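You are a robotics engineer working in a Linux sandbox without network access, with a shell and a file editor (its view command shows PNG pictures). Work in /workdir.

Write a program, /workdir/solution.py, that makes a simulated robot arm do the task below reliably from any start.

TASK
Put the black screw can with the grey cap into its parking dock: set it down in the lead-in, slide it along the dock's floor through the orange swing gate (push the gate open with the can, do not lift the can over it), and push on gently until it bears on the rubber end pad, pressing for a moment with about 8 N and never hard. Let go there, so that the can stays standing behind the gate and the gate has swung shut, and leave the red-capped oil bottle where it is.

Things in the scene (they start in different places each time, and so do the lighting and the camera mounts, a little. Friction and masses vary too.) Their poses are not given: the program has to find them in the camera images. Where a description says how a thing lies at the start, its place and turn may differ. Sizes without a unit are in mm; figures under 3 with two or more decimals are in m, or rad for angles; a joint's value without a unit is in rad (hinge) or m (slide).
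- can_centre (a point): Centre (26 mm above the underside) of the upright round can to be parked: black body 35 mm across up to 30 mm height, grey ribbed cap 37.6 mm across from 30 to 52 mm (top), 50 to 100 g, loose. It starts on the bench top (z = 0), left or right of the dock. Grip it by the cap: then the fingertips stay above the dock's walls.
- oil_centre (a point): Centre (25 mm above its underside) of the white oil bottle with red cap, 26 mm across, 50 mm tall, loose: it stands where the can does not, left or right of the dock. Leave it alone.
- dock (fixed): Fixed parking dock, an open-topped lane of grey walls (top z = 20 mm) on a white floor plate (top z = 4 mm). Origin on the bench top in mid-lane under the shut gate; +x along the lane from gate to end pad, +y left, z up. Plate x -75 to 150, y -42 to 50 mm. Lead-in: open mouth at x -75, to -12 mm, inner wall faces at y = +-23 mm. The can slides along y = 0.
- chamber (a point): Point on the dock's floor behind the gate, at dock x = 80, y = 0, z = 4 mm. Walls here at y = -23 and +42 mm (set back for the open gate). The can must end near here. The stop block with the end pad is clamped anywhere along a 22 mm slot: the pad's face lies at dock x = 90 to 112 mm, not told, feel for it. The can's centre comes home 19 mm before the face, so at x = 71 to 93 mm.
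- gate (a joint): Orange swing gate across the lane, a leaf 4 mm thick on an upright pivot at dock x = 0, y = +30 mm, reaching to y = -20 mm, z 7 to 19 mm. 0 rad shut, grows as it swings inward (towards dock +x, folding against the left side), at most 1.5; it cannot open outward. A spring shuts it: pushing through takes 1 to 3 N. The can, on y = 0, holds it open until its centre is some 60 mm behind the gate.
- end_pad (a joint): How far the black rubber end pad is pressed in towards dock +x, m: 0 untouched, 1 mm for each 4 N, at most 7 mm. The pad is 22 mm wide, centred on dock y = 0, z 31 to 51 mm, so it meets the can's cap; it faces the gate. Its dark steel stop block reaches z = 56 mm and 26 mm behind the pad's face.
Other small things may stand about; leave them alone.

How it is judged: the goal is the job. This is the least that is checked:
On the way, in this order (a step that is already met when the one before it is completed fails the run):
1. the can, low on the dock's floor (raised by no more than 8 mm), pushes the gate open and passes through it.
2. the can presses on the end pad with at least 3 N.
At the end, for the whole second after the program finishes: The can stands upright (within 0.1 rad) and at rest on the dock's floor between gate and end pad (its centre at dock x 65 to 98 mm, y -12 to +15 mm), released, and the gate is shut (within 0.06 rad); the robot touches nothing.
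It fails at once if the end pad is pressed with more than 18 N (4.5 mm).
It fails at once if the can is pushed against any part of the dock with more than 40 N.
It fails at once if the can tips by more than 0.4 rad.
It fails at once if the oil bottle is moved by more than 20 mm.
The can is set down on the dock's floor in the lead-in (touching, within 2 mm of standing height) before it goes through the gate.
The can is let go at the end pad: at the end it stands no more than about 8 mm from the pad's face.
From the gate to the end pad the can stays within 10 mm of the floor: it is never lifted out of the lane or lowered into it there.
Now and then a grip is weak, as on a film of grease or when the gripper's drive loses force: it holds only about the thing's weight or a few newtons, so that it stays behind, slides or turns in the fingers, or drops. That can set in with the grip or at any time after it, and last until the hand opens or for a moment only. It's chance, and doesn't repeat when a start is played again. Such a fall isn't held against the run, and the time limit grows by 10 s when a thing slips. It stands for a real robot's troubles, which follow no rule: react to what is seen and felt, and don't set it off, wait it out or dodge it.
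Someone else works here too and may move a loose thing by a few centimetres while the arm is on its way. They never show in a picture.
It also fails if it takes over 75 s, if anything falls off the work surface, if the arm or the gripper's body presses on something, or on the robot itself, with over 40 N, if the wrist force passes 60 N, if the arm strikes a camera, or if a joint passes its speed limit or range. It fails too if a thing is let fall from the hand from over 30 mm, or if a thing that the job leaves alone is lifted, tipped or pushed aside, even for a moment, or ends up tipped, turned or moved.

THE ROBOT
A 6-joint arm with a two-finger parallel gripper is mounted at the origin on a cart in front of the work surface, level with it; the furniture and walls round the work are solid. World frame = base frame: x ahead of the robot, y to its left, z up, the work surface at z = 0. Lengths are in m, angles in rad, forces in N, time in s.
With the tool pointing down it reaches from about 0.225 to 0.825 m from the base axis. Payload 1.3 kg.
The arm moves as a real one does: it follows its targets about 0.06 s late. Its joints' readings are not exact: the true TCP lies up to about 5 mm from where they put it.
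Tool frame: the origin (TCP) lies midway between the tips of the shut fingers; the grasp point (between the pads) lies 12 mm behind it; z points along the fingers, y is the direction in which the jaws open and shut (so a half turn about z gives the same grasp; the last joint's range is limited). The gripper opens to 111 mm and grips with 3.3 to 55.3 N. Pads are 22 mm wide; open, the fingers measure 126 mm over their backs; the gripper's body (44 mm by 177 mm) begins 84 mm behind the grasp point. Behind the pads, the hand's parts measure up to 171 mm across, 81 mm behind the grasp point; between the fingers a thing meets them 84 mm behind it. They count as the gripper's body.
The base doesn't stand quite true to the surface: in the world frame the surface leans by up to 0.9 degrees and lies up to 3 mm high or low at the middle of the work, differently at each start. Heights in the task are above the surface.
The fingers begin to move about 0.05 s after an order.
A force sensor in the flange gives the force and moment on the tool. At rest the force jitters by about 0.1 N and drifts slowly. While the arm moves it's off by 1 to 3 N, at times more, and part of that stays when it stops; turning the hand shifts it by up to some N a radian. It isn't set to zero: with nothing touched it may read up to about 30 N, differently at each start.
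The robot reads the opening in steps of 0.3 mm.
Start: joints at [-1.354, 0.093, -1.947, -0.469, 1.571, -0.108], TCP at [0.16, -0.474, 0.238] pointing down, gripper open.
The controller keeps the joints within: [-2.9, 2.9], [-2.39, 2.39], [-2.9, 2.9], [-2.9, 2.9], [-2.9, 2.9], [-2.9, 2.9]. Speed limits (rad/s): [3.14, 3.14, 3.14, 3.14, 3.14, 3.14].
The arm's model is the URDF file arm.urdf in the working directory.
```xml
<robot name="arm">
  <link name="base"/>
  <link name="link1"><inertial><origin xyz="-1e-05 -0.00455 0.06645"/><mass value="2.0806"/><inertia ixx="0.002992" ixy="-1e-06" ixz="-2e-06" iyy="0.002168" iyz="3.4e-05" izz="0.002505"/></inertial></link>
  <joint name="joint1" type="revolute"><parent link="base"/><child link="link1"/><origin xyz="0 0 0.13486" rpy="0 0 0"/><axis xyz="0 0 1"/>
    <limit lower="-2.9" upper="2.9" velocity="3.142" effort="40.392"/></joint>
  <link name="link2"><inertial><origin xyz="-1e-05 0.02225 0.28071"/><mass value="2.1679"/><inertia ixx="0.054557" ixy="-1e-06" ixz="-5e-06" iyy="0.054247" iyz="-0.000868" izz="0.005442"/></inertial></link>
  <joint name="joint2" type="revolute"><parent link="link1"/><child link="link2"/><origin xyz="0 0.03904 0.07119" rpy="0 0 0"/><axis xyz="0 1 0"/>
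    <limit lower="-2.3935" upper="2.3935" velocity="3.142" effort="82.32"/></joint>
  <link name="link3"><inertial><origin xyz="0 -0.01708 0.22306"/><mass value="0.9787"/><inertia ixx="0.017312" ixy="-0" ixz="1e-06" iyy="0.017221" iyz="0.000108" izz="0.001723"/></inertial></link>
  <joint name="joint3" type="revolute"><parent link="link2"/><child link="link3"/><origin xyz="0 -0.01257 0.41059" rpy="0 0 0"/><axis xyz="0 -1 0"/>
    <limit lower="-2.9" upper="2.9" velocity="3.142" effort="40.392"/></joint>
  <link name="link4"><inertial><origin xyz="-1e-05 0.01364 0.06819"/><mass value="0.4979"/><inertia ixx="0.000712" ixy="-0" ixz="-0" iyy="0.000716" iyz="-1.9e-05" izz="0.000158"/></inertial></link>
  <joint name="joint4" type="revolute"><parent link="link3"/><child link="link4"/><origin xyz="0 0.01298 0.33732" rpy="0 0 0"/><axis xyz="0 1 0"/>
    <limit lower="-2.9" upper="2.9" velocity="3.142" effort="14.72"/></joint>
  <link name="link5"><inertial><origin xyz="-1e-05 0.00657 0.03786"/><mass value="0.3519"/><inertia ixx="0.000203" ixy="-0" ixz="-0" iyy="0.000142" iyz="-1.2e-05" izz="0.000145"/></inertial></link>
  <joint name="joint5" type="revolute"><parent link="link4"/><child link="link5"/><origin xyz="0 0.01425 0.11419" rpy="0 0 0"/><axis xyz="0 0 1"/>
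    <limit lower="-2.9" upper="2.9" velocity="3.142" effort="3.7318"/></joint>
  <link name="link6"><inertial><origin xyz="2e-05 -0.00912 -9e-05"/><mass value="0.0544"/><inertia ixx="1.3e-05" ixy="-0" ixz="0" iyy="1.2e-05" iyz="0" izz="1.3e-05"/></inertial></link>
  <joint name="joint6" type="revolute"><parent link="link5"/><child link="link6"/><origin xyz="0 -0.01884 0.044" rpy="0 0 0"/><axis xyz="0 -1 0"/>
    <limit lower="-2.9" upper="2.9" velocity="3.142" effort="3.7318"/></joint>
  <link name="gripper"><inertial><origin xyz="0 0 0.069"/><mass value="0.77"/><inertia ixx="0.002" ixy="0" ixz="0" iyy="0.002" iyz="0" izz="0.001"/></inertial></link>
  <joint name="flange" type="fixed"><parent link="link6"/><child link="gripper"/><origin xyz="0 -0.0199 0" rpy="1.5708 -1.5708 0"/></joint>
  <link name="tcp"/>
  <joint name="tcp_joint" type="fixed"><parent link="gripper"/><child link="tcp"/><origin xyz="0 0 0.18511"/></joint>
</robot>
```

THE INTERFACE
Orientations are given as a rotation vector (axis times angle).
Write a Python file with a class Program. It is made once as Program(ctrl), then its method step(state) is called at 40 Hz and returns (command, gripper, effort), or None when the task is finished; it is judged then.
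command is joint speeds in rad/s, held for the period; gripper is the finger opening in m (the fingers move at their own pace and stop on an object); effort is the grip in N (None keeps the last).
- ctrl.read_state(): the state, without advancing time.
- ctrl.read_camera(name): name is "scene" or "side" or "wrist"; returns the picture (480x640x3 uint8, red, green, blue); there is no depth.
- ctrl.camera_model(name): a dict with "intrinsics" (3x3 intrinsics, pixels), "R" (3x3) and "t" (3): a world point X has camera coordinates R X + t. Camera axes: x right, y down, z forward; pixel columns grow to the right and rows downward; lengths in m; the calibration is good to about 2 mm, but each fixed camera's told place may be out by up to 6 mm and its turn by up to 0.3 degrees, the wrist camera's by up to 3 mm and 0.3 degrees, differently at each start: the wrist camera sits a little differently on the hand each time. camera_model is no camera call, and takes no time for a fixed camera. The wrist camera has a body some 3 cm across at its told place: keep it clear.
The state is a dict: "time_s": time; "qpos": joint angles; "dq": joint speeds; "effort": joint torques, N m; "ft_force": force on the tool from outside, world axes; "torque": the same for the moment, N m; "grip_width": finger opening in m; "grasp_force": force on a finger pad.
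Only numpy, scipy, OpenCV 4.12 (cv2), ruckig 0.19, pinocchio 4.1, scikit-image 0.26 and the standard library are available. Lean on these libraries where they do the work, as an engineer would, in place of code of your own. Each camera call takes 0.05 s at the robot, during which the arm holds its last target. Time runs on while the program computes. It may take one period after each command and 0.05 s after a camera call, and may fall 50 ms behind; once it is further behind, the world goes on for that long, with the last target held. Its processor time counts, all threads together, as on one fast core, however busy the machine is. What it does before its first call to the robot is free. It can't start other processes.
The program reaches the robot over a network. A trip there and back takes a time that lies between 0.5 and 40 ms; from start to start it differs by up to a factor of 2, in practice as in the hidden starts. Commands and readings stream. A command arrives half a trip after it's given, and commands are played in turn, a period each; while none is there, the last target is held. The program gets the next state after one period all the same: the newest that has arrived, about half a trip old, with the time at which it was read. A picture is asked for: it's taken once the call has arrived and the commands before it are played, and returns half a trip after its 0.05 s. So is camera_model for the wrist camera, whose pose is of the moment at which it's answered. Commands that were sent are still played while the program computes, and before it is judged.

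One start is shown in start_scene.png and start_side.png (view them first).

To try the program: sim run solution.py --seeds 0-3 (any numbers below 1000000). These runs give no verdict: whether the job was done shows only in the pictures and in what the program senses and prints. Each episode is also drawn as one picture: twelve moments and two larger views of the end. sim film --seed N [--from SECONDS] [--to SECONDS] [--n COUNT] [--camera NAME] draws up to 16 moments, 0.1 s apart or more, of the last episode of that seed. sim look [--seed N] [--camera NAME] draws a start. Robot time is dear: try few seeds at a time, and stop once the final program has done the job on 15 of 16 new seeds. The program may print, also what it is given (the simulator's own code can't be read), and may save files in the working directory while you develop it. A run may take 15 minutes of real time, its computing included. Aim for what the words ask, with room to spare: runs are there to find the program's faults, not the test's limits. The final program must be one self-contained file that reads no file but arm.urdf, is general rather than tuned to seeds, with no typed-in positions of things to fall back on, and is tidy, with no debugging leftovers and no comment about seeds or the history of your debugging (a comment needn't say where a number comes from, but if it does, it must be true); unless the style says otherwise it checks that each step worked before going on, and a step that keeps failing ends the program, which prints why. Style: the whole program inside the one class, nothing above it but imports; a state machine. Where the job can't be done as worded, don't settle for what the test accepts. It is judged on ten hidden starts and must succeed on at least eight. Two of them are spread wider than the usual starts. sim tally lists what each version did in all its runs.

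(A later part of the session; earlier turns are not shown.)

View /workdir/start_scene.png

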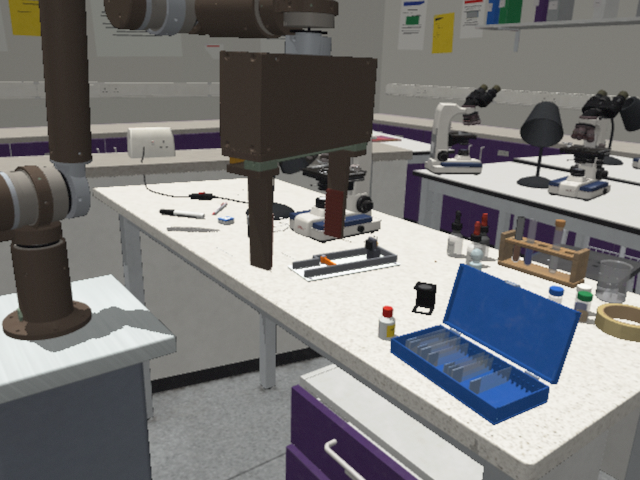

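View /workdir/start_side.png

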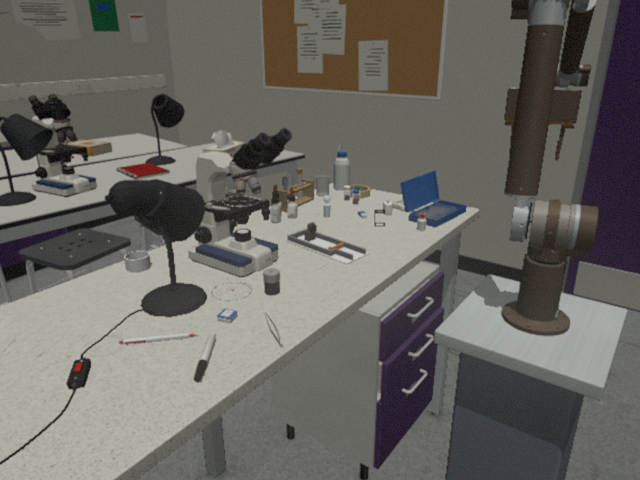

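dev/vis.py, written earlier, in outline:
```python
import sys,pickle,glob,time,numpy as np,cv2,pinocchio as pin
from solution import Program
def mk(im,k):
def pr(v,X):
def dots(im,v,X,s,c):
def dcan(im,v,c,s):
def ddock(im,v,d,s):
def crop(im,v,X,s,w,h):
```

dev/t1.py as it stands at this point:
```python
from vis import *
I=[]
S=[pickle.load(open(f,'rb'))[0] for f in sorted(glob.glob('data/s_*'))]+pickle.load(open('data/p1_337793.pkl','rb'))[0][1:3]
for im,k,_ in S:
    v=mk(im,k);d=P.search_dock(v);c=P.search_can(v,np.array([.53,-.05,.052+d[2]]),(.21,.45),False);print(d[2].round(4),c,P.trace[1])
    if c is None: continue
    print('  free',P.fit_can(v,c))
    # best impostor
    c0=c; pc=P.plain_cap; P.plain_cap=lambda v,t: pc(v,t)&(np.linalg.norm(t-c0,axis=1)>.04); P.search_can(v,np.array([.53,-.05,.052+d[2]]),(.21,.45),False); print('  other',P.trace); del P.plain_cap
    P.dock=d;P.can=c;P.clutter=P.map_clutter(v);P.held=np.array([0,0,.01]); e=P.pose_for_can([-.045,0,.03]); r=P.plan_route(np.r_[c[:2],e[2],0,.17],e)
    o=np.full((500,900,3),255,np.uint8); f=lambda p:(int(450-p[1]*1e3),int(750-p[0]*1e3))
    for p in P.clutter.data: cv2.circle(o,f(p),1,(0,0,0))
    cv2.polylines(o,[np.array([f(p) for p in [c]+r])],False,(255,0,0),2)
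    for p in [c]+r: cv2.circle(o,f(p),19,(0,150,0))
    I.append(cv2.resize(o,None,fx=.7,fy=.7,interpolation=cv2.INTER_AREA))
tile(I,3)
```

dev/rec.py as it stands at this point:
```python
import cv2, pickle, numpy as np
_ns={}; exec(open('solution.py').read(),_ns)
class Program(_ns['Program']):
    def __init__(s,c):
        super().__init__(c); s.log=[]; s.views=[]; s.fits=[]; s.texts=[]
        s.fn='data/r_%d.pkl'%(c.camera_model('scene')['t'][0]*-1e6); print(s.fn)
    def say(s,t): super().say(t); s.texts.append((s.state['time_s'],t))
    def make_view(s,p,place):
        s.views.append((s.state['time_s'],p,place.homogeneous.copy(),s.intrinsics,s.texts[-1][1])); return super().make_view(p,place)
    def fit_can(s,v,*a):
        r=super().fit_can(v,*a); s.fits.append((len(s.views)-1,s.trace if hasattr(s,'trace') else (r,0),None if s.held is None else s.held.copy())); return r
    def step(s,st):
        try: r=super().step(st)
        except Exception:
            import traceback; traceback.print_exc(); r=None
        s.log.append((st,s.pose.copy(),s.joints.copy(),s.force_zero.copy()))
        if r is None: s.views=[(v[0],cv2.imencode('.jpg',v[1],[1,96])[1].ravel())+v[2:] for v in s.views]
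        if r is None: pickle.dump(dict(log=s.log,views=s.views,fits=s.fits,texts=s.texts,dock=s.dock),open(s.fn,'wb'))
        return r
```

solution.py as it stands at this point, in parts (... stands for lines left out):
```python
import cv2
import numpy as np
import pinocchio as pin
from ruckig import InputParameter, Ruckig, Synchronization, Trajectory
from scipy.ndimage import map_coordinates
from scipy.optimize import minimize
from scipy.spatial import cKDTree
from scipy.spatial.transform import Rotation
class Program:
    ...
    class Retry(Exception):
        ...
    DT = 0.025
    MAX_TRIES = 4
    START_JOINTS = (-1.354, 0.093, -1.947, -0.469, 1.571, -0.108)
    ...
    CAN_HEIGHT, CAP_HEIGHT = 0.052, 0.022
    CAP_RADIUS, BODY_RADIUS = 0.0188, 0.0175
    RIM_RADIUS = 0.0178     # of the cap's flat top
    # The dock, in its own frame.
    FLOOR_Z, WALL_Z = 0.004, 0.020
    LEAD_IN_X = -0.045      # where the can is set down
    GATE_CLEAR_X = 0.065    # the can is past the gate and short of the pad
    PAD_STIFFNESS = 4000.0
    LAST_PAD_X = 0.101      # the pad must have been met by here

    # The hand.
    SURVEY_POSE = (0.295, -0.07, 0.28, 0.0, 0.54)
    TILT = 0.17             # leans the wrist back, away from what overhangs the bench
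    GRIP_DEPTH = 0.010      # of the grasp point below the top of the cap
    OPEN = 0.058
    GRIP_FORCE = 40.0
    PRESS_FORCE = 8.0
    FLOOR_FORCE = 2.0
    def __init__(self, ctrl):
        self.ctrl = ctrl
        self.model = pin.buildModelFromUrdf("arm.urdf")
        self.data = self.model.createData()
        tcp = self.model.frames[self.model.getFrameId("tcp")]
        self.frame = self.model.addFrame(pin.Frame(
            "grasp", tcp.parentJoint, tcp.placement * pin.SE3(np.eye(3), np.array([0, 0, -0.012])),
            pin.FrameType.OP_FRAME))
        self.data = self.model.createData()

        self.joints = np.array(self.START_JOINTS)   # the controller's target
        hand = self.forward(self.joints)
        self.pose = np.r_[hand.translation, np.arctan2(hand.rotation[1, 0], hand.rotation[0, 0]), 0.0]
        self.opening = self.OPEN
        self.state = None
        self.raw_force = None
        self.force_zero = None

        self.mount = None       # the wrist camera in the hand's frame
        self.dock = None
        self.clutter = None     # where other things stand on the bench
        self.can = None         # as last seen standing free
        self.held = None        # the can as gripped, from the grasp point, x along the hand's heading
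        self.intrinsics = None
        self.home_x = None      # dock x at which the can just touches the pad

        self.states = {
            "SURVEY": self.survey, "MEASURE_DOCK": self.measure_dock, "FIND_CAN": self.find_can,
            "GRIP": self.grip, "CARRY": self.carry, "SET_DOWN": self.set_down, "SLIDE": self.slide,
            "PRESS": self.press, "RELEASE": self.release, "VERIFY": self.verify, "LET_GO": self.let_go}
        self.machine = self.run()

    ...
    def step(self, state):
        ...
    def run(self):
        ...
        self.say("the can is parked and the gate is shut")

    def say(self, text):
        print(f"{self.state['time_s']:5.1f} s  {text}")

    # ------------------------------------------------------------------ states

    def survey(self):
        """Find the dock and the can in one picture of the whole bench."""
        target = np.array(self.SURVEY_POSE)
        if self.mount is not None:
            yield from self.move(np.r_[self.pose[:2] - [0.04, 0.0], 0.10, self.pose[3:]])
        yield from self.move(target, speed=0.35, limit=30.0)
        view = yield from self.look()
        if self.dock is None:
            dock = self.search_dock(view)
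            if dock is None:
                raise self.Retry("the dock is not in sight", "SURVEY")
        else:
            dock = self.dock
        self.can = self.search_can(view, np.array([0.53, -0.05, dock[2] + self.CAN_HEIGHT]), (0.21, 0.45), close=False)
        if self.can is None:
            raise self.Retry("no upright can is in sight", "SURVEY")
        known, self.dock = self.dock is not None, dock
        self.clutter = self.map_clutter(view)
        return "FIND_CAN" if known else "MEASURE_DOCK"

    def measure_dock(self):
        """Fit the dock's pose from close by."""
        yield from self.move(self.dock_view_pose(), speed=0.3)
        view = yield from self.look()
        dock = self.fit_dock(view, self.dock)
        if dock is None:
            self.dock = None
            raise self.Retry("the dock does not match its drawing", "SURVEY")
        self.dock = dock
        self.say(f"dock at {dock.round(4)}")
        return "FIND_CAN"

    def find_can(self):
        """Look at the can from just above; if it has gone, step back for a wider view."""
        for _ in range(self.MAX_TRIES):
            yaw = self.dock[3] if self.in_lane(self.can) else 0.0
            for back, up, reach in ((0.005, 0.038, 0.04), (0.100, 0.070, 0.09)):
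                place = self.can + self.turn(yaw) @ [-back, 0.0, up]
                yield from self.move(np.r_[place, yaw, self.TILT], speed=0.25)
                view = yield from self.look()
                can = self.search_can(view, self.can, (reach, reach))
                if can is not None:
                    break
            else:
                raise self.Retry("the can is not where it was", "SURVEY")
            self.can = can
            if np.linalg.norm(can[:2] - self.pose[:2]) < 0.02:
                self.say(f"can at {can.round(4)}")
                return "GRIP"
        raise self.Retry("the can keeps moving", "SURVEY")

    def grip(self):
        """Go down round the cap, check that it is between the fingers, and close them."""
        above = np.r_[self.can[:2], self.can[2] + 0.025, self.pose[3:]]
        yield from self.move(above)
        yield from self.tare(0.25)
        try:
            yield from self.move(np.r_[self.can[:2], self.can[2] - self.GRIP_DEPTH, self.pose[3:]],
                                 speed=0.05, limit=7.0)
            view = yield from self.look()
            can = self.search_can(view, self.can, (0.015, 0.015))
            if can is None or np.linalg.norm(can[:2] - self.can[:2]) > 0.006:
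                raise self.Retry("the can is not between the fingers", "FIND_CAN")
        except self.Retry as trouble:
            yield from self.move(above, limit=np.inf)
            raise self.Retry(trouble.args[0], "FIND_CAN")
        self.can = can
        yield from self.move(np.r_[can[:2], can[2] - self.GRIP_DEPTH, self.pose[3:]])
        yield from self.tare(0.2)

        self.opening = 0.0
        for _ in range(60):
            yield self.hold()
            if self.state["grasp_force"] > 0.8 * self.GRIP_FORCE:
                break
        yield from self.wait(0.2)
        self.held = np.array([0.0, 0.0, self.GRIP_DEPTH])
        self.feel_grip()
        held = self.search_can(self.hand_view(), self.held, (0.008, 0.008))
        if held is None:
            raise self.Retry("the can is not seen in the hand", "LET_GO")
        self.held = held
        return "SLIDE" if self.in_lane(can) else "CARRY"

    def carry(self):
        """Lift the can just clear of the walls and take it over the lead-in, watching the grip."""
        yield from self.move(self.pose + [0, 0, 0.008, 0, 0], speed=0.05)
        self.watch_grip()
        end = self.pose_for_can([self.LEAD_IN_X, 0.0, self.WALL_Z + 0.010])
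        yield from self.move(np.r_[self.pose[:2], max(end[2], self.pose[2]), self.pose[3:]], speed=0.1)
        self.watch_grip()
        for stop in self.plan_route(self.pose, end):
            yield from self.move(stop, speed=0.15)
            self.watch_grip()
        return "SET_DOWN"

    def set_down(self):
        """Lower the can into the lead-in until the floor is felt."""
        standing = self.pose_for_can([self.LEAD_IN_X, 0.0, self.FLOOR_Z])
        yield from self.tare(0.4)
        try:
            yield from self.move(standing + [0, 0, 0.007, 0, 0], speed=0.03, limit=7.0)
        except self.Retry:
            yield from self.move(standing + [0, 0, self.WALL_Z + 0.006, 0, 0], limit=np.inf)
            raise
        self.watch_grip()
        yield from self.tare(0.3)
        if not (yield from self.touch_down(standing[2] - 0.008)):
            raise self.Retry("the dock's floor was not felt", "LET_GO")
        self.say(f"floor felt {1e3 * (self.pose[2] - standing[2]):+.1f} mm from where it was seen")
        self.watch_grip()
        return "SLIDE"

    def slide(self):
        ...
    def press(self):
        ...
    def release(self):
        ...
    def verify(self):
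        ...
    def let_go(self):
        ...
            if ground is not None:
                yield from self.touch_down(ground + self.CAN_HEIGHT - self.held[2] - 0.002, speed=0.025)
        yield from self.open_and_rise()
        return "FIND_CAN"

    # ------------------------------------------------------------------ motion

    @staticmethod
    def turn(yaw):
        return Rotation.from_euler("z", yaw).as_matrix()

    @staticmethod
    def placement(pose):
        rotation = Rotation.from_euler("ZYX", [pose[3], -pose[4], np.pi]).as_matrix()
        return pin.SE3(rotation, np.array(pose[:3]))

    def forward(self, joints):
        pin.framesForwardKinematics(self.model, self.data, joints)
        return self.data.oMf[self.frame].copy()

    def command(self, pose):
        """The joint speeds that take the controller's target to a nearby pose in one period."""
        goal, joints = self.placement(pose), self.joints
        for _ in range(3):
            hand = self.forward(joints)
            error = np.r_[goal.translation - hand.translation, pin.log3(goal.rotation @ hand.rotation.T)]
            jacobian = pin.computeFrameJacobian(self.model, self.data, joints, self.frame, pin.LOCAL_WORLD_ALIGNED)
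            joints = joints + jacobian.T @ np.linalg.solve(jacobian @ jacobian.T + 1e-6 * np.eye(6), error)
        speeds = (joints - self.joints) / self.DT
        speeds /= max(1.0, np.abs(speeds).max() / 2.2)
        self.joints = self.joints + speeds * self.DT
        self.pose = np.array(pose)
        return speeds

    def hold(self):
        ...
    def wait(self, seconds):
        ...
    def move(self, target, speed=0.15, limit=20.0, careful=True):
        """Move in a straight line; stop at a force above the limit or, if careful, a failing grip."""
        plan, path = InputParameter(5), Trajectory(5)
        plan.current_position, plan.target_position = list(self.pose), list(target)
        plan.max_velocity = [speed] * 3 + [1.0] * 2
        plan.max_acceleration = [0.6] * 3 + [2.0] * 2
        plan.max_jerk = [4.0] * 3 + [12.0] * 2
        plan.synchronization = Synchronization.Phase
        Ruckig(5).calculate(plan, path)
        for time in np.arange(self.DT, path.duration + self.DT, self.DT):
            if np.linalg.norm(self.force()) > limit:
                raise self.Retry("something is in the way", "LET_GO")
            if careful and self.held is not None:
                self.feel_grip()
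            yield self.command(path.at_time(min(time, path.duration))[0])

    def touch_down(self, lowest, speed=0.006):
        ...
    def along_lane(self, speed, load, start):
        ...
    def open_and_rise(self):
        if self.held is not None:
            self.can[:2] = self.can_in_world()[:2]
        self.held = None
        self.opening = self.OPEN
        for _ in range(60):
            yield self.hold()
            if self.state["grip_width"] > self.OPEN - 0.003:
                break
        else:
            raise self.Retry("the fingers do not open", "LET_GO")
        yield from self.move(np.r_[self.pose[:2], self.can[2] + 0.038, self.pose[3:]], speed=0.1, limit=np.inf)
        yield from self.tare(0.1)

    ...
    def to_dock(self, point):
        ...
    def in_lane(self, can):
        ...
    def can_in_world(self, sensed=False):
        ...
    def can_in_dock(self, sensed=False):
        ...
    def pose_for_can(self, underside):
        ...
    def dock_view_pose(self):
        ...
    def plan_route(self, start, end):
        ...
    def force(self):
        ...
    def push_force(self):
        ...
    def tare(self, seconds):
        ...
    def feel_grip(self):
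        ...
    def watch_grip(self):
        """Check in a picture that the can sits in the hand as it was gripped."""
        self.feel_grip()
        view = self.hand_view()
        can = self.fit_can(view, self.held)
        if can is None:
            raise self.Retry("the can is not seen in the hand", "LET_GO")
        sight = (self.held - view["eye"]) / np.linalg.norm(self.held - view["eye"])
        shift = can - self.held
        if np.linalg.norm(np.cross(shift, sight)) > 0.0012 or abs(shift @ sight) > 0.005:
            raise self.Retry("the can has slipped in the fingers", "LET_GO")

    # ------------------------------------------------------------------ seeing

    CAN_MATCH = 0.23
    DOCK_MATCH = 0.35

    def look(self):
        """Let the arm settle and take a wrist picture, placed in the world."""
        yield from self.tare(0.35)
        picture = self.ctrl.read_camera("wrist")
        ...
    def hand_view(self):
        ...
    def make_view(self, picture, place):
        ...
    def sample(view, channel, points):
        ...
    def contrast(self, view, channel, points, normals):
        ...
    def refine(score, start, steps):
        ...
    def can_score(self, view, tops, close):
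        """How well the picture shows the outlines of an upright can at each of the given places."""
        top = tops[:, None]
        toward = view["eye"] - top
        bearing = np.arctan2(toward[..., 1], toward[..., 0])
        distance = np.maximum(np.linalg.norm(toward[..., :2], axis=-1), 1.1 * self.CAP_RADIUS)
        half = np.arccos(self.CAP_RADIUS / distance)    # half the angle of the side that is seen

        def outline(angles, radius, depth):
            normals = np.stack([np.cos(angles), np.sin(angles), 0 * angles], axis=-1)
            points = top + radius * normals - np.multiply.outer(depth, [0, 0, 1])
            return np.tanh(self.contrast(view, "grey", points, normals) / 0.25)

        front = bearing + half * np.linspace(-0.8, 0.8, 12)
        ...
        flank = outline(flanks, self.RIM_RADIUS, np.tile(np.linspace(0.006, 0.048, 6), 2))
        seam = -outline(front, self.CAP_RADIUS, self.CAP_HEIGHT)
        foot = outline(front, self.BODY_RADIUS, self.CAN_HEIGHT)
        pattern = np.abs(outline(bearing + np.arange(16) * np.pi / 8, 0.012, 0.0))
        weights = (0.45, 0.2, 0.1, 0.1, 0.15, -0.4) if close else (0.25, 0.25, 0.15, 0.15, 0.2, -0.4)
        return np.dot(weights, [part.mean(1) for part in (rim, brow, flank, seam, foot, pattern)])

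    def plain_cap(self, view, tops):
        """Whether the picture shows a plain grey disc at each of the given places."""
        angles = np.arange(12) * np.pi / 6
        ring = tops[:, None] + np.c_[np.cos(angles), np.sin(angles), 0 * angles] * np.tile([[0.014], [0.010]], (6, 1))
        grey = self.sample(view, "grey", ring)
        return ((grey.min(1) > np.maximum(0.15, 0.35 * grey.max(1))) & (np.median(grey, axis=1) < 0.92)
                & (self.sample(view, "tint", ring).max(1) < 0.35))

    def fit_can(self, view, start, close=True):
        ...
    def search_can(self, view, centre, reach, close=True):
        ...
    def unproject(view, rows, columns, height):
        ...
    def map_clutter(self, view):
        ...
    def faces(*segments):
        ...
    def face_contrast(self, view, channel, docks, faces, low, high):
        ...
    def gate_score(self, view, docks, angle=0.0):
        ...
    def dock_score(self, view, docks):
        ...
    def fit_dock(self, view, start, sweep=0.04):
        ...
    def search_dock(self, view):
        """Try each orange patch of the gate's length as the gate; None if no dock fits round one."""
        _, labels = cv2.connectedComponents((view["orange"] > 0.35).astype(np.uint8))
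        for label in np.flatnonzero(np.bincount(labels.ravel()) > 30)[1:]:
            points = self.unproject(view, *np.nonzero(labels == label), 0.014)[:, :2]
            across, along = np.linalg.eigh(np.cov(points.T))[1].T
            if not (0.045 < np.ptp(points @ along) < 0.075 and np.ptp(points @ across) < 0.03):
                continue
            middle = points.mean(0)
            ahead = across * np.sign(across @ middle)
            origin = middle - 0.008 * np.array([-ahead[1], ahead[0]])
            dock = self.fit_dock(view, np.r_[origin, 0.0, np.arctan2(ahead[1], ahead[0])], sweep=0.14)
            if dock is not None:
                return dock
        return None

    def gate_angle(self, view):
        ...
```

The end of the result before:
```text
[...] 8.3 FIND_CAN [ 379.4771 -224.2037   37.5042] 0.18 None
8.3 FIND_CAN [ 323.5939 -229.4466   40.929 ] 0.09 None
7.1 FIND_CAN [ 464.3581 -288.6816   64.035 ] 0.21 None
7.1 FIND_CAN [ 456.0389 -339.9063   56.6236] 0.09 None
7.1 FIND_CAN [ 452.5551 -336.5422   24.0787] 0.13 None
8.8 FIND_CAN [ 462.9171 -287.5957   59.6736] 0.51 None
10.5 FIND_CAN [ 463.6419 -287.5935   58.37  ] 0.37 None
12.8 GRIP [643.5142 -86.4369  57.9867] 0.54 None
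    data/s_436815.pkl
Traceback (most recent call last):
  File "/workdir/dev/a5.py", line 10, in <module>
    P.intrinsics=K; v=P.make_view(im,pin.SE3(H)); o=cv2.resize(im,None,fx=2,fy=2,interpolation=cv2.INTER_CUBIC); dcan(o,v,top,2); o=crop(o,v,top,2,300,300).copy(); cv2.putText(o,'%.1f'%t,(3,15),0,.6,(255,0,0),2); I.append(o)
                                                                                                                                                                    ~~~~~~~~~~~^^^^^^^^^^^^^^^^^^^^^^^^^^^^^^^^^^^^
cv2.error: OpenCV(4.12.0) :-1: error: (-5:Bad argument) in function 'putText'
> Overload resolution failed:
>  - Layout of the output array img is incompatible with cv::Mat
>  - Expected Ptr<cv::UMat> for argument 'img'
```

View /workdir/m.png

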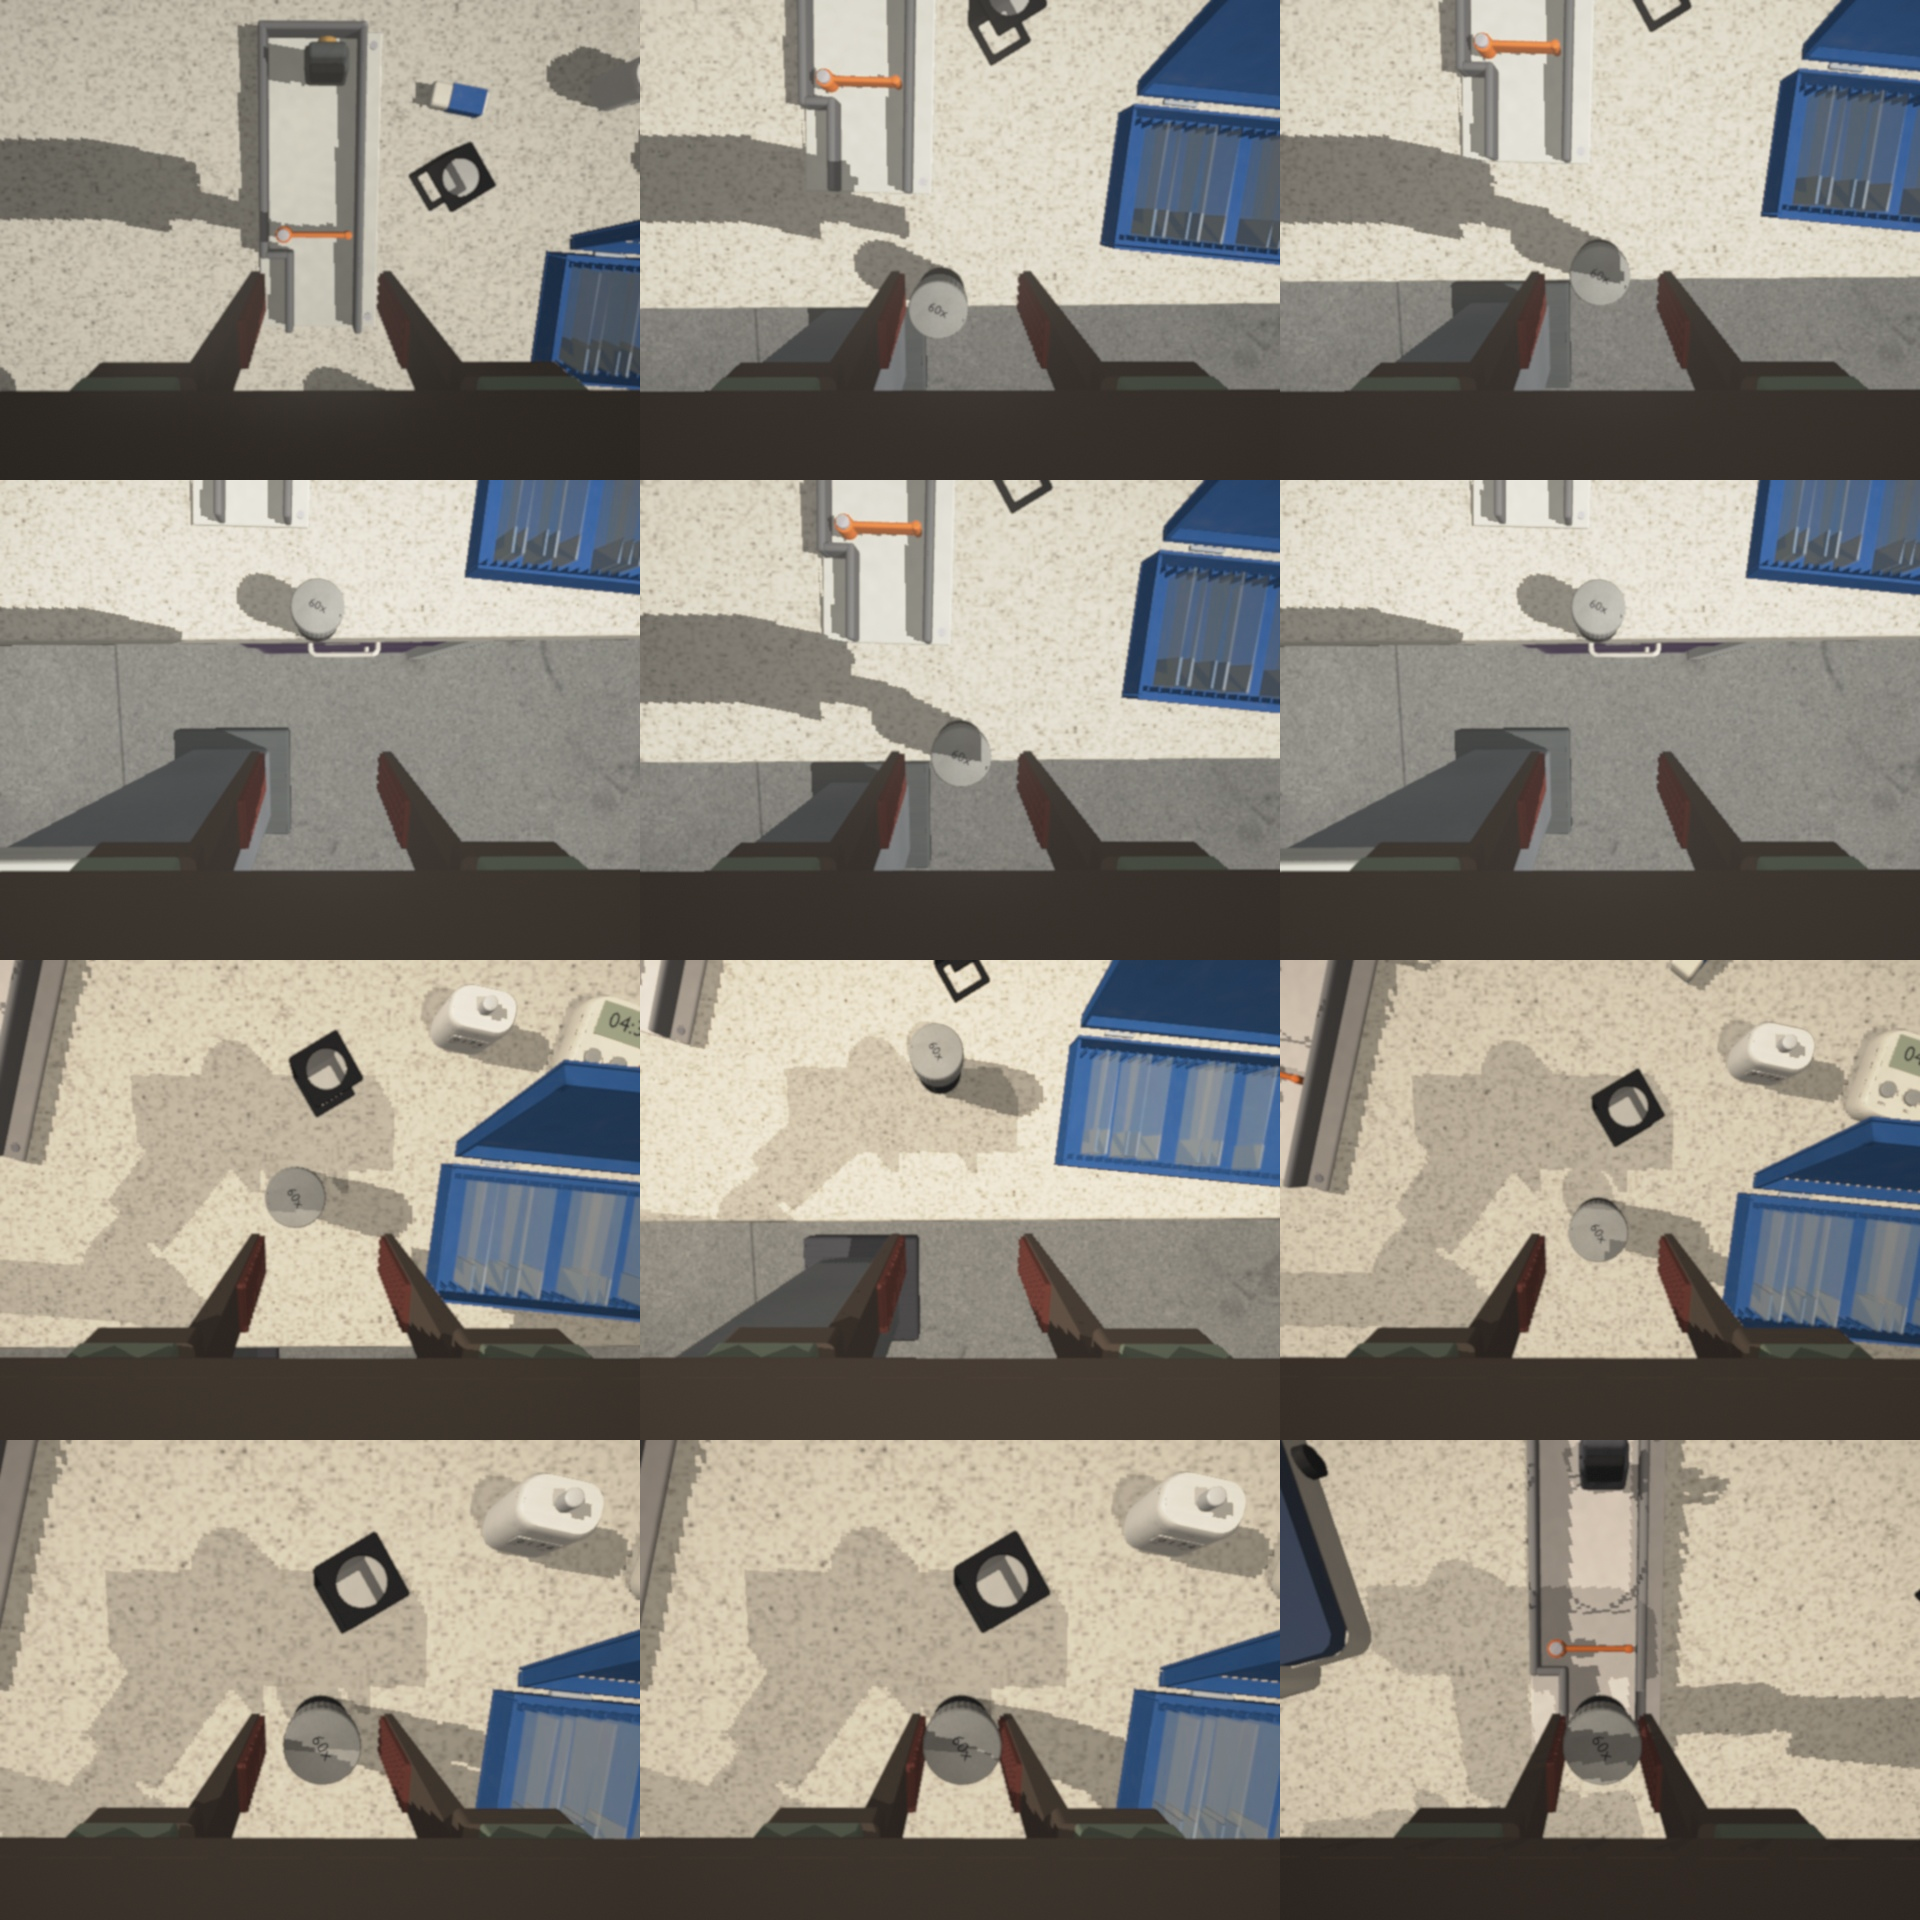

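```bash
cd /workdir; python - <<'E'
s=open('solution.py').read()
i=s.index("        def outline("); j=s.index("    def plain_cap")
s=s[:i]+'''        def outline(angles, radius, depth, scale=0.25, twist=0.0):
            def heading(a):
                return np.stack([np.cos(a), np.sin(a), 0 * a], axis=-1)
            points = top + radius * heading(angles) - np.multiply.outer(depth, [0, 0, 1])
            return np.tanh(self.contrast(view, "grey", points, heading(angles + twist)) / scale)

        front = bearing + half * np.linspace(-0.8, 0.8, 12)
        back = bearing + half + (2 * np.pi - 2 * half) * np.linspace(0, 1, 30)
        flanks = bearing + half * np.repeat([-1, 1], 6)
        circle = bearing + np.arange(40) * np.pi / 20
        rim = outline(back, self.RIM_RADIUS, 0.0)
        brow = -outline(front, self.RIM_RADIUS, 0.0)
        flank = outline(flanks, self.RIM_RADIUS, np.tile(np.linspace(0.006, 0.048, 6), 2))
        seam = -outline(front, self.CAP_RADIUS, self.CAP_HEIGHT)
        foot = outline(front, self.BODY_RADIUS, self.CAN_HEIGHT)
        pattern = np.abs(outline(circle[:, ::2], 0.012, 0.0))
        if close:   # little of the side shows, and shadows may turn the rim's contrast either way
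            across, along = (np.abs(outline(circle, self.RIM_RADIUS, 0.0, 0.1, twist)) for twist in (0, np.pi / 2))
            terms = ((0.25, np.abs(rim)), (0.1, brow), (0.05, flank), (0.05, seam), (0.1, foot),
                     (0.45, across - along), (-0.2, pattern))
        else:
            terms = ((0.25, rim), (0.25, brow), (0.15, flank), (0.15, seam), (0.2, foot), (-0.4, pattern))
        return sum(weight * part.mean(1) for weight, part in terms)

'''+s[j:]
open('solution.py','w').write(s)
E
cat > dev/t2.py <<'E'
from vis import *
P.CAN_MATCH=-1
I=[]
for f in sys.argv[1:]:
    D=pickle.load(open(f,'rb')); seen=set(); sh=[]; n=0; ref=None
    for i,(top,q),held in D['fits']:
        if i in seen: continue
        seen.add(i); t,im,H,K,name=D['views'][i]
        if name=='SURVEY' or (held is None and n>6): continue
        im=cv2.imdecode(im,1) if im.ndim<3 else im
        P.intrinsics=K; v=P.make_view(im,pin.SE3(H))
        if held is None:
            n+=1
            c0=top.copy(); c0[2]=D['dock'][2]+.053
            t0=time.time();c=P.search_can(v,c0,(.07,.07)); q=P.trace[1];t0=time.time()-t0
            pc=P.plain_cap; P.plain_cap=lambda v,t: pc(v,t)&(np.linalg.norm((t-c)[:,:2],axis=1)>.012); o=P.search_can(v,c0,(.09,.09)); del P.plain_cap
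            print(f[-10:-4],'%.1f'%t,name[:8],c*1e3,'%.2f'%q,'other %.2f'%(P.trace[1] if o is not None else 0),'dz %.1f'%((c[2]-D['dock'][2]-.052)*1e3),'%.2fs'%t0)
        elif name=='GRIP': ref=P.search_can(v,held,(.008,.008))
        else:
            c=P.fit_can(v,ref); s=(ref-v['eye'])/np.linalg.norm(ref-v['eye']); sh.append([np.linalg.norm(np.cross(c-ref,s))*1e3,abs((c-ref)@s)*1e3,P.trace[1]])
    if sh: print('   held',ref*1e3,'max',np.max(sh,0),'minq',np.min(sh,0)[2])
E
python dev/t2.py data/r_*.pkl
python - <<'E'
import sys; sys.path.insert(0,'dev')
from vis import *
im,k,_=pickle.load(open('data/s_436815.pkl','rb'))[0]
v=mk(im,k); P.trace=None; print(P.search_dock(v),P.trace)
o=np.clip(v['orange']*255,0,255).astype(np.uint8)
cv2.imwrite('m.png',cv2.resize(np.hstack([im[...,::-1],np.dstack([o,o,(o>89)*np.uint8(255)])])[:300],None,fx=1.5,fy=1.5))
E
```

View /workdir/m.png

```text
427323 7.2 FIND_CAN [391.6475 183.6933  44.0955] 0.56 other 0.15 dz -4.5 0.22s
427323 9.5 GRIP [ 596.0615 -198.2897   49.5726] 0.00 other 0.00 dz 1.0 2.47s
427323 35.2 VERIFY [ 665.3034 -128.2764   50.1682] 0.70 other 0.18 dz 1.6 0.18s
   held [-0.784  -1.0512  3.3329] max [0.5618 3.1631 0.6851] minq 0.6040727496147156
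439628 7.1 FIND_CAN [ 464.2916 -288.936    64.1149] 0.44 other 0.17 dz 4.7 0.41s
439628 8.8 FIND_CAN [ 463.0244 -287.6029   59.101 ] 0.59 other 0.20 dz -0.3 0.27s
439628 10.5 FIND_CAN [ 463.4102 -287.2221   56.1962] 0.54 other 0.15 dz -3.2 0.23s
439628 12.8 GRIP [ 596.0856 -154.7921   67.4258] 0.09 other 0.12 dz 8.1 2.21s
439628 37.2 VERIFY [643.5653 -83.558   60.8423] 0.56 other 0.25 dz 1.5 0.37s
   held [-0.0076 -0.5687  8.8782] max [0.4196 1.6473 0.6451] minq 0.5171148180961609
442259 6.9 FIND_CAN [ 488.228  -341.0862   52.7328] 0.49 other 0.17 dz 3.3 0.28s
442259 9.2 GRIP [ 562.8659 -139.6303   49.9537] 0.10 other 0.08 dz 0.5 0.23s
442259 33.5 VERIFY [ 620.4224 -123.0923   51.0013] 0.66 other 0.15 dz 1.5 0.07s
442259 35.2 FIND_CAN [ 620.6809 -123.8921   53.9274] 0.55 other 0.17 dz 4.5 0.20s
442259 37.5 GRIP [ 620.1852 -124.2991   51.0953] 0.57 other 0.20 dz 1.6 0.26s
442259 47.3 VERIFY [ 624.0827 -123.0731   50.6356] 0.68 other 0.08 dz 1.2 0.07s
   held [-0.0937 -0.6034  9.7161] max [0.3393 1.733  0.6135] minq 0.5407540798187256
451267 7.1 FIND_CAN [ 355.2815 -263.5233   51.6934] 0.59 other 0.24 dz -3.9 0.52s
451267 8.3 FIND_CAN [ 356.4367 -263.4492   54.0564] 0.39 other 0.14 dz -1.6 0.56s
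451267 10.0 FIND_CAN [ 356.0274 -262.7677   52.3646] 0.54 other 0.24 dz -3.2 0.32s
451267 11.7 FIND_CAN [ 356.6696 -263.3281   55.2591] 0.38 other 0.21 dz -0.4 0.51s
451267 13.3 FIND_CAN [ 356.2398 -262.5996   52.4986] 0.54 other 0.15 dz -3.1 0.31s
451267 14.9 FIND_CAN [ 356.8259 -263.2979   55.7526] 0.38 other 0.15 dz 0.1 0.50s
451267 16.6 FIND_CAN [ 356.3449 -262.6315   51.5544] 0.53 other 0.25 dz -4.1 0.30s
None None
```

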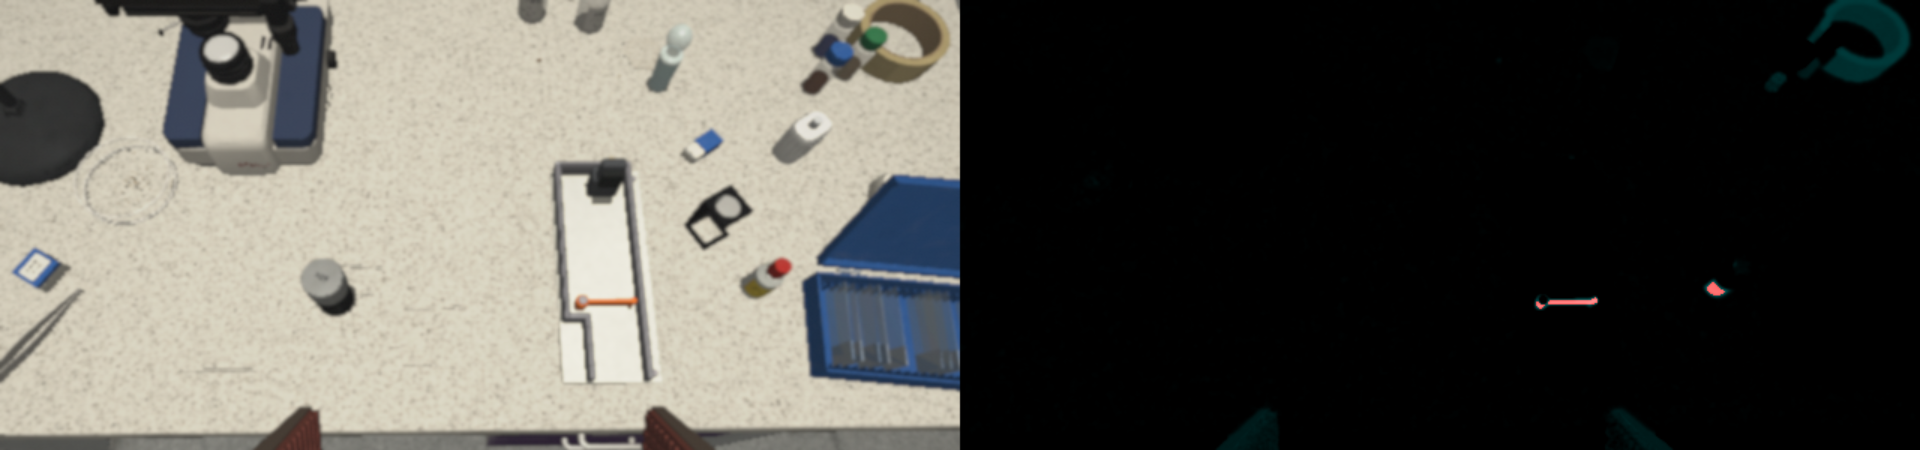

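```bash
cd /workdir; python - <<'E'
s=open('solution.py').read()
def rep(a,b,n=1):
    global s
    assert s.count(a)>=1,a
    s=s.replace(a,b)
def block(a,b,new):
    global s
    i=s.index(a); j=s.index(b,i); s=s[:i]+new+s[j:]
block("    def survey(","    def measure_dock",'''    def survey(self):
        """Find the dock and the can in one picture of the whole bench."""
        yield from self.move(np.array(self.SURVEY_POSE), speed=0.35, limit=30.0)
        view = yield from self.look()
        if not self.dock_measured:
            self.dock = self.search_dock(view)
            if self.dock is None:
                raise self.Retry("the dock is not in sight", "SURVEY")
        middle = np.r_[self.BENCH_MIDDLE, self.dock[2] + self.CAN_HEIGHT]
        self.can = self.search_can(view, middle, self.BENCH_REACH, close=False)
        if self.can is None:
            raise self.Retry("no upright can is in sight", "SURVEY")
        self.clutter = self.map_clutter(view)
        return "FIND_CAN" if self.dock_measured else "MEASURE_DOCK"

''')
rep('''            self.dock = None
            raise self.Retry("the dock does''','''            raise self.Retry("the dock does''')
rep("        self.dock = dock\n","        self.dock, self.dock_measured = dock, True\n")
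rep("        self.dock = None\n        self.clutter","        self.dock = None\n        self.dock_measured = False\n        self.clutter")
rep("    # The hand.\n","    # The part of the bench that is searched: its middle and its half sizes in x and y.\n    BENCH_MIDDLE, BENCH_REACH = (0.53, -0.05), (0.21, 0.45)\n\n    # The hand.\n    MIN_RADIUS = 0.30       # from the base axis, when low and leaning back\n")
block("    def find_can","    def carry(",'''    def find_can(self):
        """Look at the can from just above; if it has gone, step back for a wider view."""
        for _ in range(self.MAX_TRIES):
            yaw = self.dock[3] if self.in_lane(self.can) else 0.0
            for back, up, reach in ((0.0, 0.038, 0.045), (0.125, 0.090, 0.09)):
                place = self.can + self.turn(yaw) @ [-back, 0.0, up]
                place[:2] *= max(1.0, self.MIN_RADIUS / np.linalg.norm(place[:2]))
                yield from self.move(np.r_[place, yaw, self.TILT], speed=0.25)
                view = yield from self.look()
                can = self.search_can(view, self.can, (reach, reach))
                if can is not None:
                    break
            else:
                raise self.Retry("the can is not where it was", "SURVEY")
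            # The cap's size and the dock's level each give the height to a few mm: take their mean.
            level = self.dock[2] + self.CAN_HEIGHT + self.FLOOR_Z * self.in_lane(can)
            self.can = self.at_height(view, can, (can[2] + level) / 2)
            if np.linalg.norm(self.can[:2] - self.pose[:2]) < 0.04:
                self.say(f"can at {self.can.round(4)}")
                return "GRIP"
        raise self.Retry("the can keeps moving", "SURVEY")

    def grip(self):
        """Go down round the cap, check that it is between the fingers, and close them."""
        yield from self.move(np.r_[self.can + [0, 0, 0.027], self.pose[3:]])
        yield from self.tare(0.3)
        yield from self.move(np.r_[self.can - [0, 0, self.GRIP_DEPTH], self.pose[3:]], speed=0.05, limit=7.0)
        view = yield from self.look()
        can = self.search_can(view, self.can, (0.012, 0.012))
        if can is None or np.linalg.norm(can[:2] - self.can[:2]) > 0.008:
            raise self.Retry("the can is not between the fingers", "FIND_CAN")
        self.can = self.at_height(view, can, self.can[2])
        if np.linalg.norm(self.can[:2] - self.pose[:2]) > 0.0015:
            yield from self.move(np.r_[self.can[:2], self.pose[2:]])
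            yield from self.tare(0.2)

        self.opening = 0.0
        for _ in range(40):
            yield self.hold()
            if self.state["grasp_force"] > 0.8 * self.GRIP_FORCE:
                break
        yield from self.wait(0.2)
        self.held = np.array([0.0, 0.0, self.GRIP_DEPTH])
        self.feel_grip()
        view = self.hand_view()
        self.held_look = self.search_can(view, self.held, (0.008, 0.008))
        if self.held_look is None:
            raise self.Retry("the can is not seen in the hand", "LET_GO")
        self.held = self.at_height(view, self.held_look, self.GRIP_DEPTH)
        return "SLIDE" if self.in_lane(self.can) else "CARRY"

''')
rep("self.WALL_Z + 0.010]","self.WALL_Z + 0.011]")
block("        try:\n            yield from self.move(standing","        self.watch_grip()",'''        yield from self.move(standing + [0, 0, 0.008, 0, 0], speed=0.03, limit=7.0)
''')
rep("standing[2] - 0.008","standing[2] - 0.012")
rep('''        self.can = can
        x, y, _ = self.to_dock(can)
''','''        self.can = self.at_height(view, can, self.can[2])
        x, y, _ = self.to_dock(self.can)
''')
rep('''        self.home_x = None ''','''        self.held_look = None   # the same as fitted in the picture, to tell a slip by\n        self.home_x = None ''')
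rep("self.fit_can(view, self.held)","self.fit_can(view, self.held_look)")
rep("shift = can - self.held\n","shift = can - self.held_look\n")
rep("            self.can[:2] = self.can_in_world()[:2]","            self.can = np.r_[self.can_in_world()[:2], self.standing_height]")
rep("self.can = np.r_[self.can_in_world()[:2], self.standing_height]","top = self.can_in_world()\n            self.can = np.r_[top[:2], self.dock[2] + self.FLOOR_Z + self.CAN_HEIGHT if self.in_lane(top) else self.can[2]]")
rep('''            if np.linalg.norm(self.force()) > limit:
                raise self.Retry("something is in the way", "LET_GO")
''','''            if np.linalg.norm(self.force()) > limit:
                way = start - self.pose
                yield from self.move(self.pose + way * 0.012 / max(0.012, np.linalg.norm(way[:3])),
                                     limit=np.inf, careful=False)
                unheld = "FIND_CAN" if self.dock_measured and self.can is not None else "SURVEY"
                raise self.Retry("something is in the way", unheld if self.held is None else "LET_GO")
''')
rep('''        plan, path = InputParameter(5), Trajectory(5)
''','''        start, plan, path = self.pose, InputParameter(5), Trajectory(5)
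''')
rep("Move in a straight line; stop at a force above the limit or, if careful, a failing grip.","Move in a straight line; back off from a force above the limit; if careful, stop at a failing grip.")
rep("CAN_MATCH = 0.23","CAN_MATCH = 0.31")
rep('''    @staticmethod
    def unproject''','''    @staticmethod
    def at_height(view, point, height):
        """The point at a height on the same line of sight."""
        return view["eye"] + (point - view["eye"]) * (height - view["eye"][2]) / (point[2] - view["eye"][2])

    @staticmethod
    def unproject''')
rep('''        _, labels = cv2.connectedComponents((view["orange"] > 0.35).astype(np.uint8))
''','''        orange = cv2.morphologyEx((view["orange"] > 0.25).astype(np.uint8), cv2.MORPH_CLOSE, np.ones((5, 5)))
        _, labels = cv2.connectedComponents(orange)
''')
rep("0.045 < np.ptp(points @ along) < 0.075","0.036 < np.ptp(points @ along) < 0.08")
rep("        speeds = (joints - self.joints)","        joints = np.clip(joints, self.model.lowerPositionLimit + 0.04, self.model.upperPositionLimit - 0.04)\n        speeds = (joints - self.joints)")
open('solution.py','w').write(s)
E
python dev/t1.py | grep -v free; python - <<'E'
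import sys; sys.path.insert(0,'dev')
from vis import *
for tg in (P.SURVEY_POSE,(.29,.08,.14,0,.17),(.3,0,.14,0,.17),(.355,0,.04,0,.17),(.76,-.1,.04,-.4,.17),(.62,-.3,.04,.4,.17)):
    p0=P.pose.copy()
    for u in np.linspace(0,1,100): P.command(p0+(np.array(tg)-p0)*u)
    print(tg,P.joints,P.forward(P.joints).translation)
E
sim run dev/rec.py --seeds 3,20,30,31
```

```text
-0.0031 [0.3908 0.1812 0.0489] 0.5621308088302612
  other (array([ 0.7157, -0.1439,  0.0489]), np.float64(0.21363380551338196))
-0.0044 [0.4659 0.0627 0.0476] 0.5852684378623962
  other (array([0.6539, 0.3416, 0.0476]), np.float64(0.1389102339744568))
0.0051 [ 0.4407 -0.3022  0.0571] 0.5242056250572205
  other (array([0.6116, 0.3487, 0.0571]), np.float64(0.15180817246437073))
-0.0013 [0.4306 0.1448 0.0507] 0.6102167963981628
  other (array([0.6184, 0.3577, 0.0507]), np.float64(0.15096154808998108))
-0.0054 [ 0.4909 -0.3409  0.0466] 0.6083467602729797
  other (array([0.6615, 0.3348, 0.0466]), np.float64(0.22534938156604767))
0.0007 [0.5297 0.0998 0.0527] 0.5619533658027649
  other (array([0.6588, 0.34  , 0.0527]), np.float64(0.1406707614660263))
0.0064 [0.4456 0.2734 0.0584] 0.5237544178962708
  other (array([0.6491, 0.3349, 0.0584]), np.float64(0.13546302914619446))
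0.0009 [ 0.3765 -0.2765  0.0529] 0.5442743897438049
  other (array([0.6104, 0.3546, 0.0529]), np.float64(0.15495124459266663))
-0.0045 [ 0.3844 -0.3061  0.0475] 0.5713426470756531
  other (array([0.6503, 0.3387, 0.0475]), np.float64(0.13691379129886627))
-0.0017 None 0.11062590777873993
(0.295, -0.07, 0.28, 0.0, 0.54) [-0.6333 -0.6948 -2.6566 -0.8412  1.88   -0.562 ] [ 0.295 -0.07   0.28 ]
(0.29, 0.08, 0.14, 0, 0.17) [ 0.102  -0.1707 -2.7676 -1.1952  1.5536  0.1006] [0.29 0.08 0.14]
(0.3, 0, 0.14, 0, 0.17) [-0.2047 -0.1814 -2.7716 -1.1859  1.6052 -0.2018] [ 0.3  -0.    0.14]
(0.355, 0, 0.04, 0, 0.17) [-0.1691  0.5567 -2.7586 -1.9121  1.5993 -0.1667] [0.355 0.    0.04 ]
(0.76, -0.1, 0.04, -0.4, 0.17) [-0.1912  0.9249 -1.3985 -0.919   1.5357  0.2058] [ 0.76 -0.1   0.04]
(0.62, -0.3, 0.04, 0.4, 0.17) [-0.5719  0.792  -1.6631 -0.9807  1.711  -0.9651] [ 0.62 -0.3   0.04]
seed 3: ran (36.63 s, 1.06 s of it while the program computed)
  peaks (forces smoothed over 0.04 s; joint_speed as a share of its limit): {'wrist_N': 12.49, 'joint_speed': 0.66}; upsets: ['can was moved 25 mm at 3.4 s']
  printed:
    data/r_436815.pkl
      0.0 s  SURVEY
      2.4 s  MEASURE_DOCK
      4.6 s  dock at [ 0.4588 -0.2007 -0.0025  0.009 ]
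      4.6 s  FIND_CAN
      6.8 s  can at [0.4528 0.08   0.047 ]
      6.8 s  GRIP
     10.1 s  CARRY
     14.5 s  SET_DOWN
     18.6 s  floor felt -5.2 mm from where it was seen
     18.6 s  SLIDE
     25.0 s  PRESS
     31.2 s  pressed with 7.9 N at dock x = 92.5 mm
     31.9 s  RELEASE
     33.4 s  VERIFY
     35.0 s  can at dock x = 90.0, y = 2.8 mm, 0.5 mm from the pad; gate at 0.01 rad
     35.0 s  the can is parked and the gate is shut
seed 20: ran (33.49 s, 1.24 s of it while the program computed)
  peaks (forces smoothed over 0.04 s; joint_speed as a share of its limit): {'wrist_N': 10.35, 'joint_speed': 0.64}; upsets: ['can was moved 26 mm at 3.7 s']
  printed:
    data/r_451267.pkl
      0.0 s  SURVEY
      2.4 s  MEASURE_DOCK
      4.9 s  dock at [ 0.5035 -0.2166  0.0036 -0.0267]
      4.9 s  FIND_CAN
      6.5 s  can at [ 0.3556 -0.2636  0.0536]
      6.5 s  GRIP
      9.7 s  CARRY
     12.4 s  SET_DOWN
     16.1 s  floor felt -2.6 mm from where it was seen
     16.1 s  SLIDE
     22.5 s  PRESS
     28.0 s  pressed with 7.7 N at dock x = 86.8 mm
     28.9 s  RELEASE
     30.3 s  VERIFY
     31.9 s  can at dock x = 82.8, y = 3.1 mm, 2.1 mm from the pad; gate at -0.00 rad
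     31.9 s  the can is parked and the gate is shut
seed 30: ran (38.01 s, 1.32 s of it while the program computed)
  peaks (forces smoothed over 0.04 s; joint_speed as a share of its limit): {'wrist_N': 11.95, 'joint_speed': 0.62}
  printed:
    data/r_457477.pkl
      0.0 s  SURVEY
      2.4 s  MEASURE_DOCK
      4.9 s  dock at [ 0.5231 -0.1106 -0.0009  0.0167]
      4.9 s  FIND_CAN
      6.9 s  can at [0.4395 0.0738 0.0476]
      6.9 s  GRIP
      9.9 s  CARRY
     10.0 s  CARRY failed: the grip is weak
     10.0 s  LET_GO
     11.4 s  FIND_CAN
     12.0 s  can at [0.4397 0.0742 0.0474]
     12.0 s  GRIP
     15.0 s  CARRY
     18.4 s  SET_DOWN
     22.1 s  floor felt -3.1 mm from where it was seen
     22.1 s  SLIDE
     28.5 s  PRESS
     32.6 s  pressed with 8.0 N at dock x = 78.1 mm
     33.4 s  RELEASE
     34.8 s  VERIFY
     36.3 s  can at dock x = 74.5, y = 2.9 mm, 1.7 mm from the pad; gate at -0.00 rad
     36.3 s  the can is parked and the gate is shut
seed 31: ran (33.92 s, 1.11 s of it while the program computed)
  peaks (forces smoothed over 0.04 s; joint_speed as a share of its limit): {'wrist_N': 10.4, 'joint_speed': 0.59}; upsets: ['can was moved 18 mm at 3.8 s']
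  printed:
    data/r_442158.pkl
      0.0 s  SURVEY
      2.4 s  MEASURE_DOCK
      4.9 s  dock at [ 0.5456 -0.1045  0.0026  0.064 ]
      4.9 s  FIND_CAN
      6.6 s  can at [ 0.5061 -0.2292  0.0537]
      6.6 s  GRIP
      9.7 s  CARRY
     12.7 s  SET_DOWN
     16.2 s  floor felt -1.7 mm from where it was seen
     16.2 s  SLIDE
     22.6 s  PRESS
     28.5 s  pressed with 7.7 N at dock x = 89.1 mm
     29.2 s  RELEASE
     30.6 s  VERIFY
     32.3 s  can at dock x = 84.3, y = 1.9 mm, 2.7 mm from the pad; gate at 0.01 rad
     32.3 s  the can is parked and the gate is shut
seed 3 drawn, picture: /workdir/pics/film_22_3.png
seed 20 drawn, picture: /workdir/pics/film_22_20.png
seed 30 drawn, picture: /workdir/pics/film_22_30.png
seed 31 drawn, picture: /workdir/pics/film_22_31.png
4 run
```

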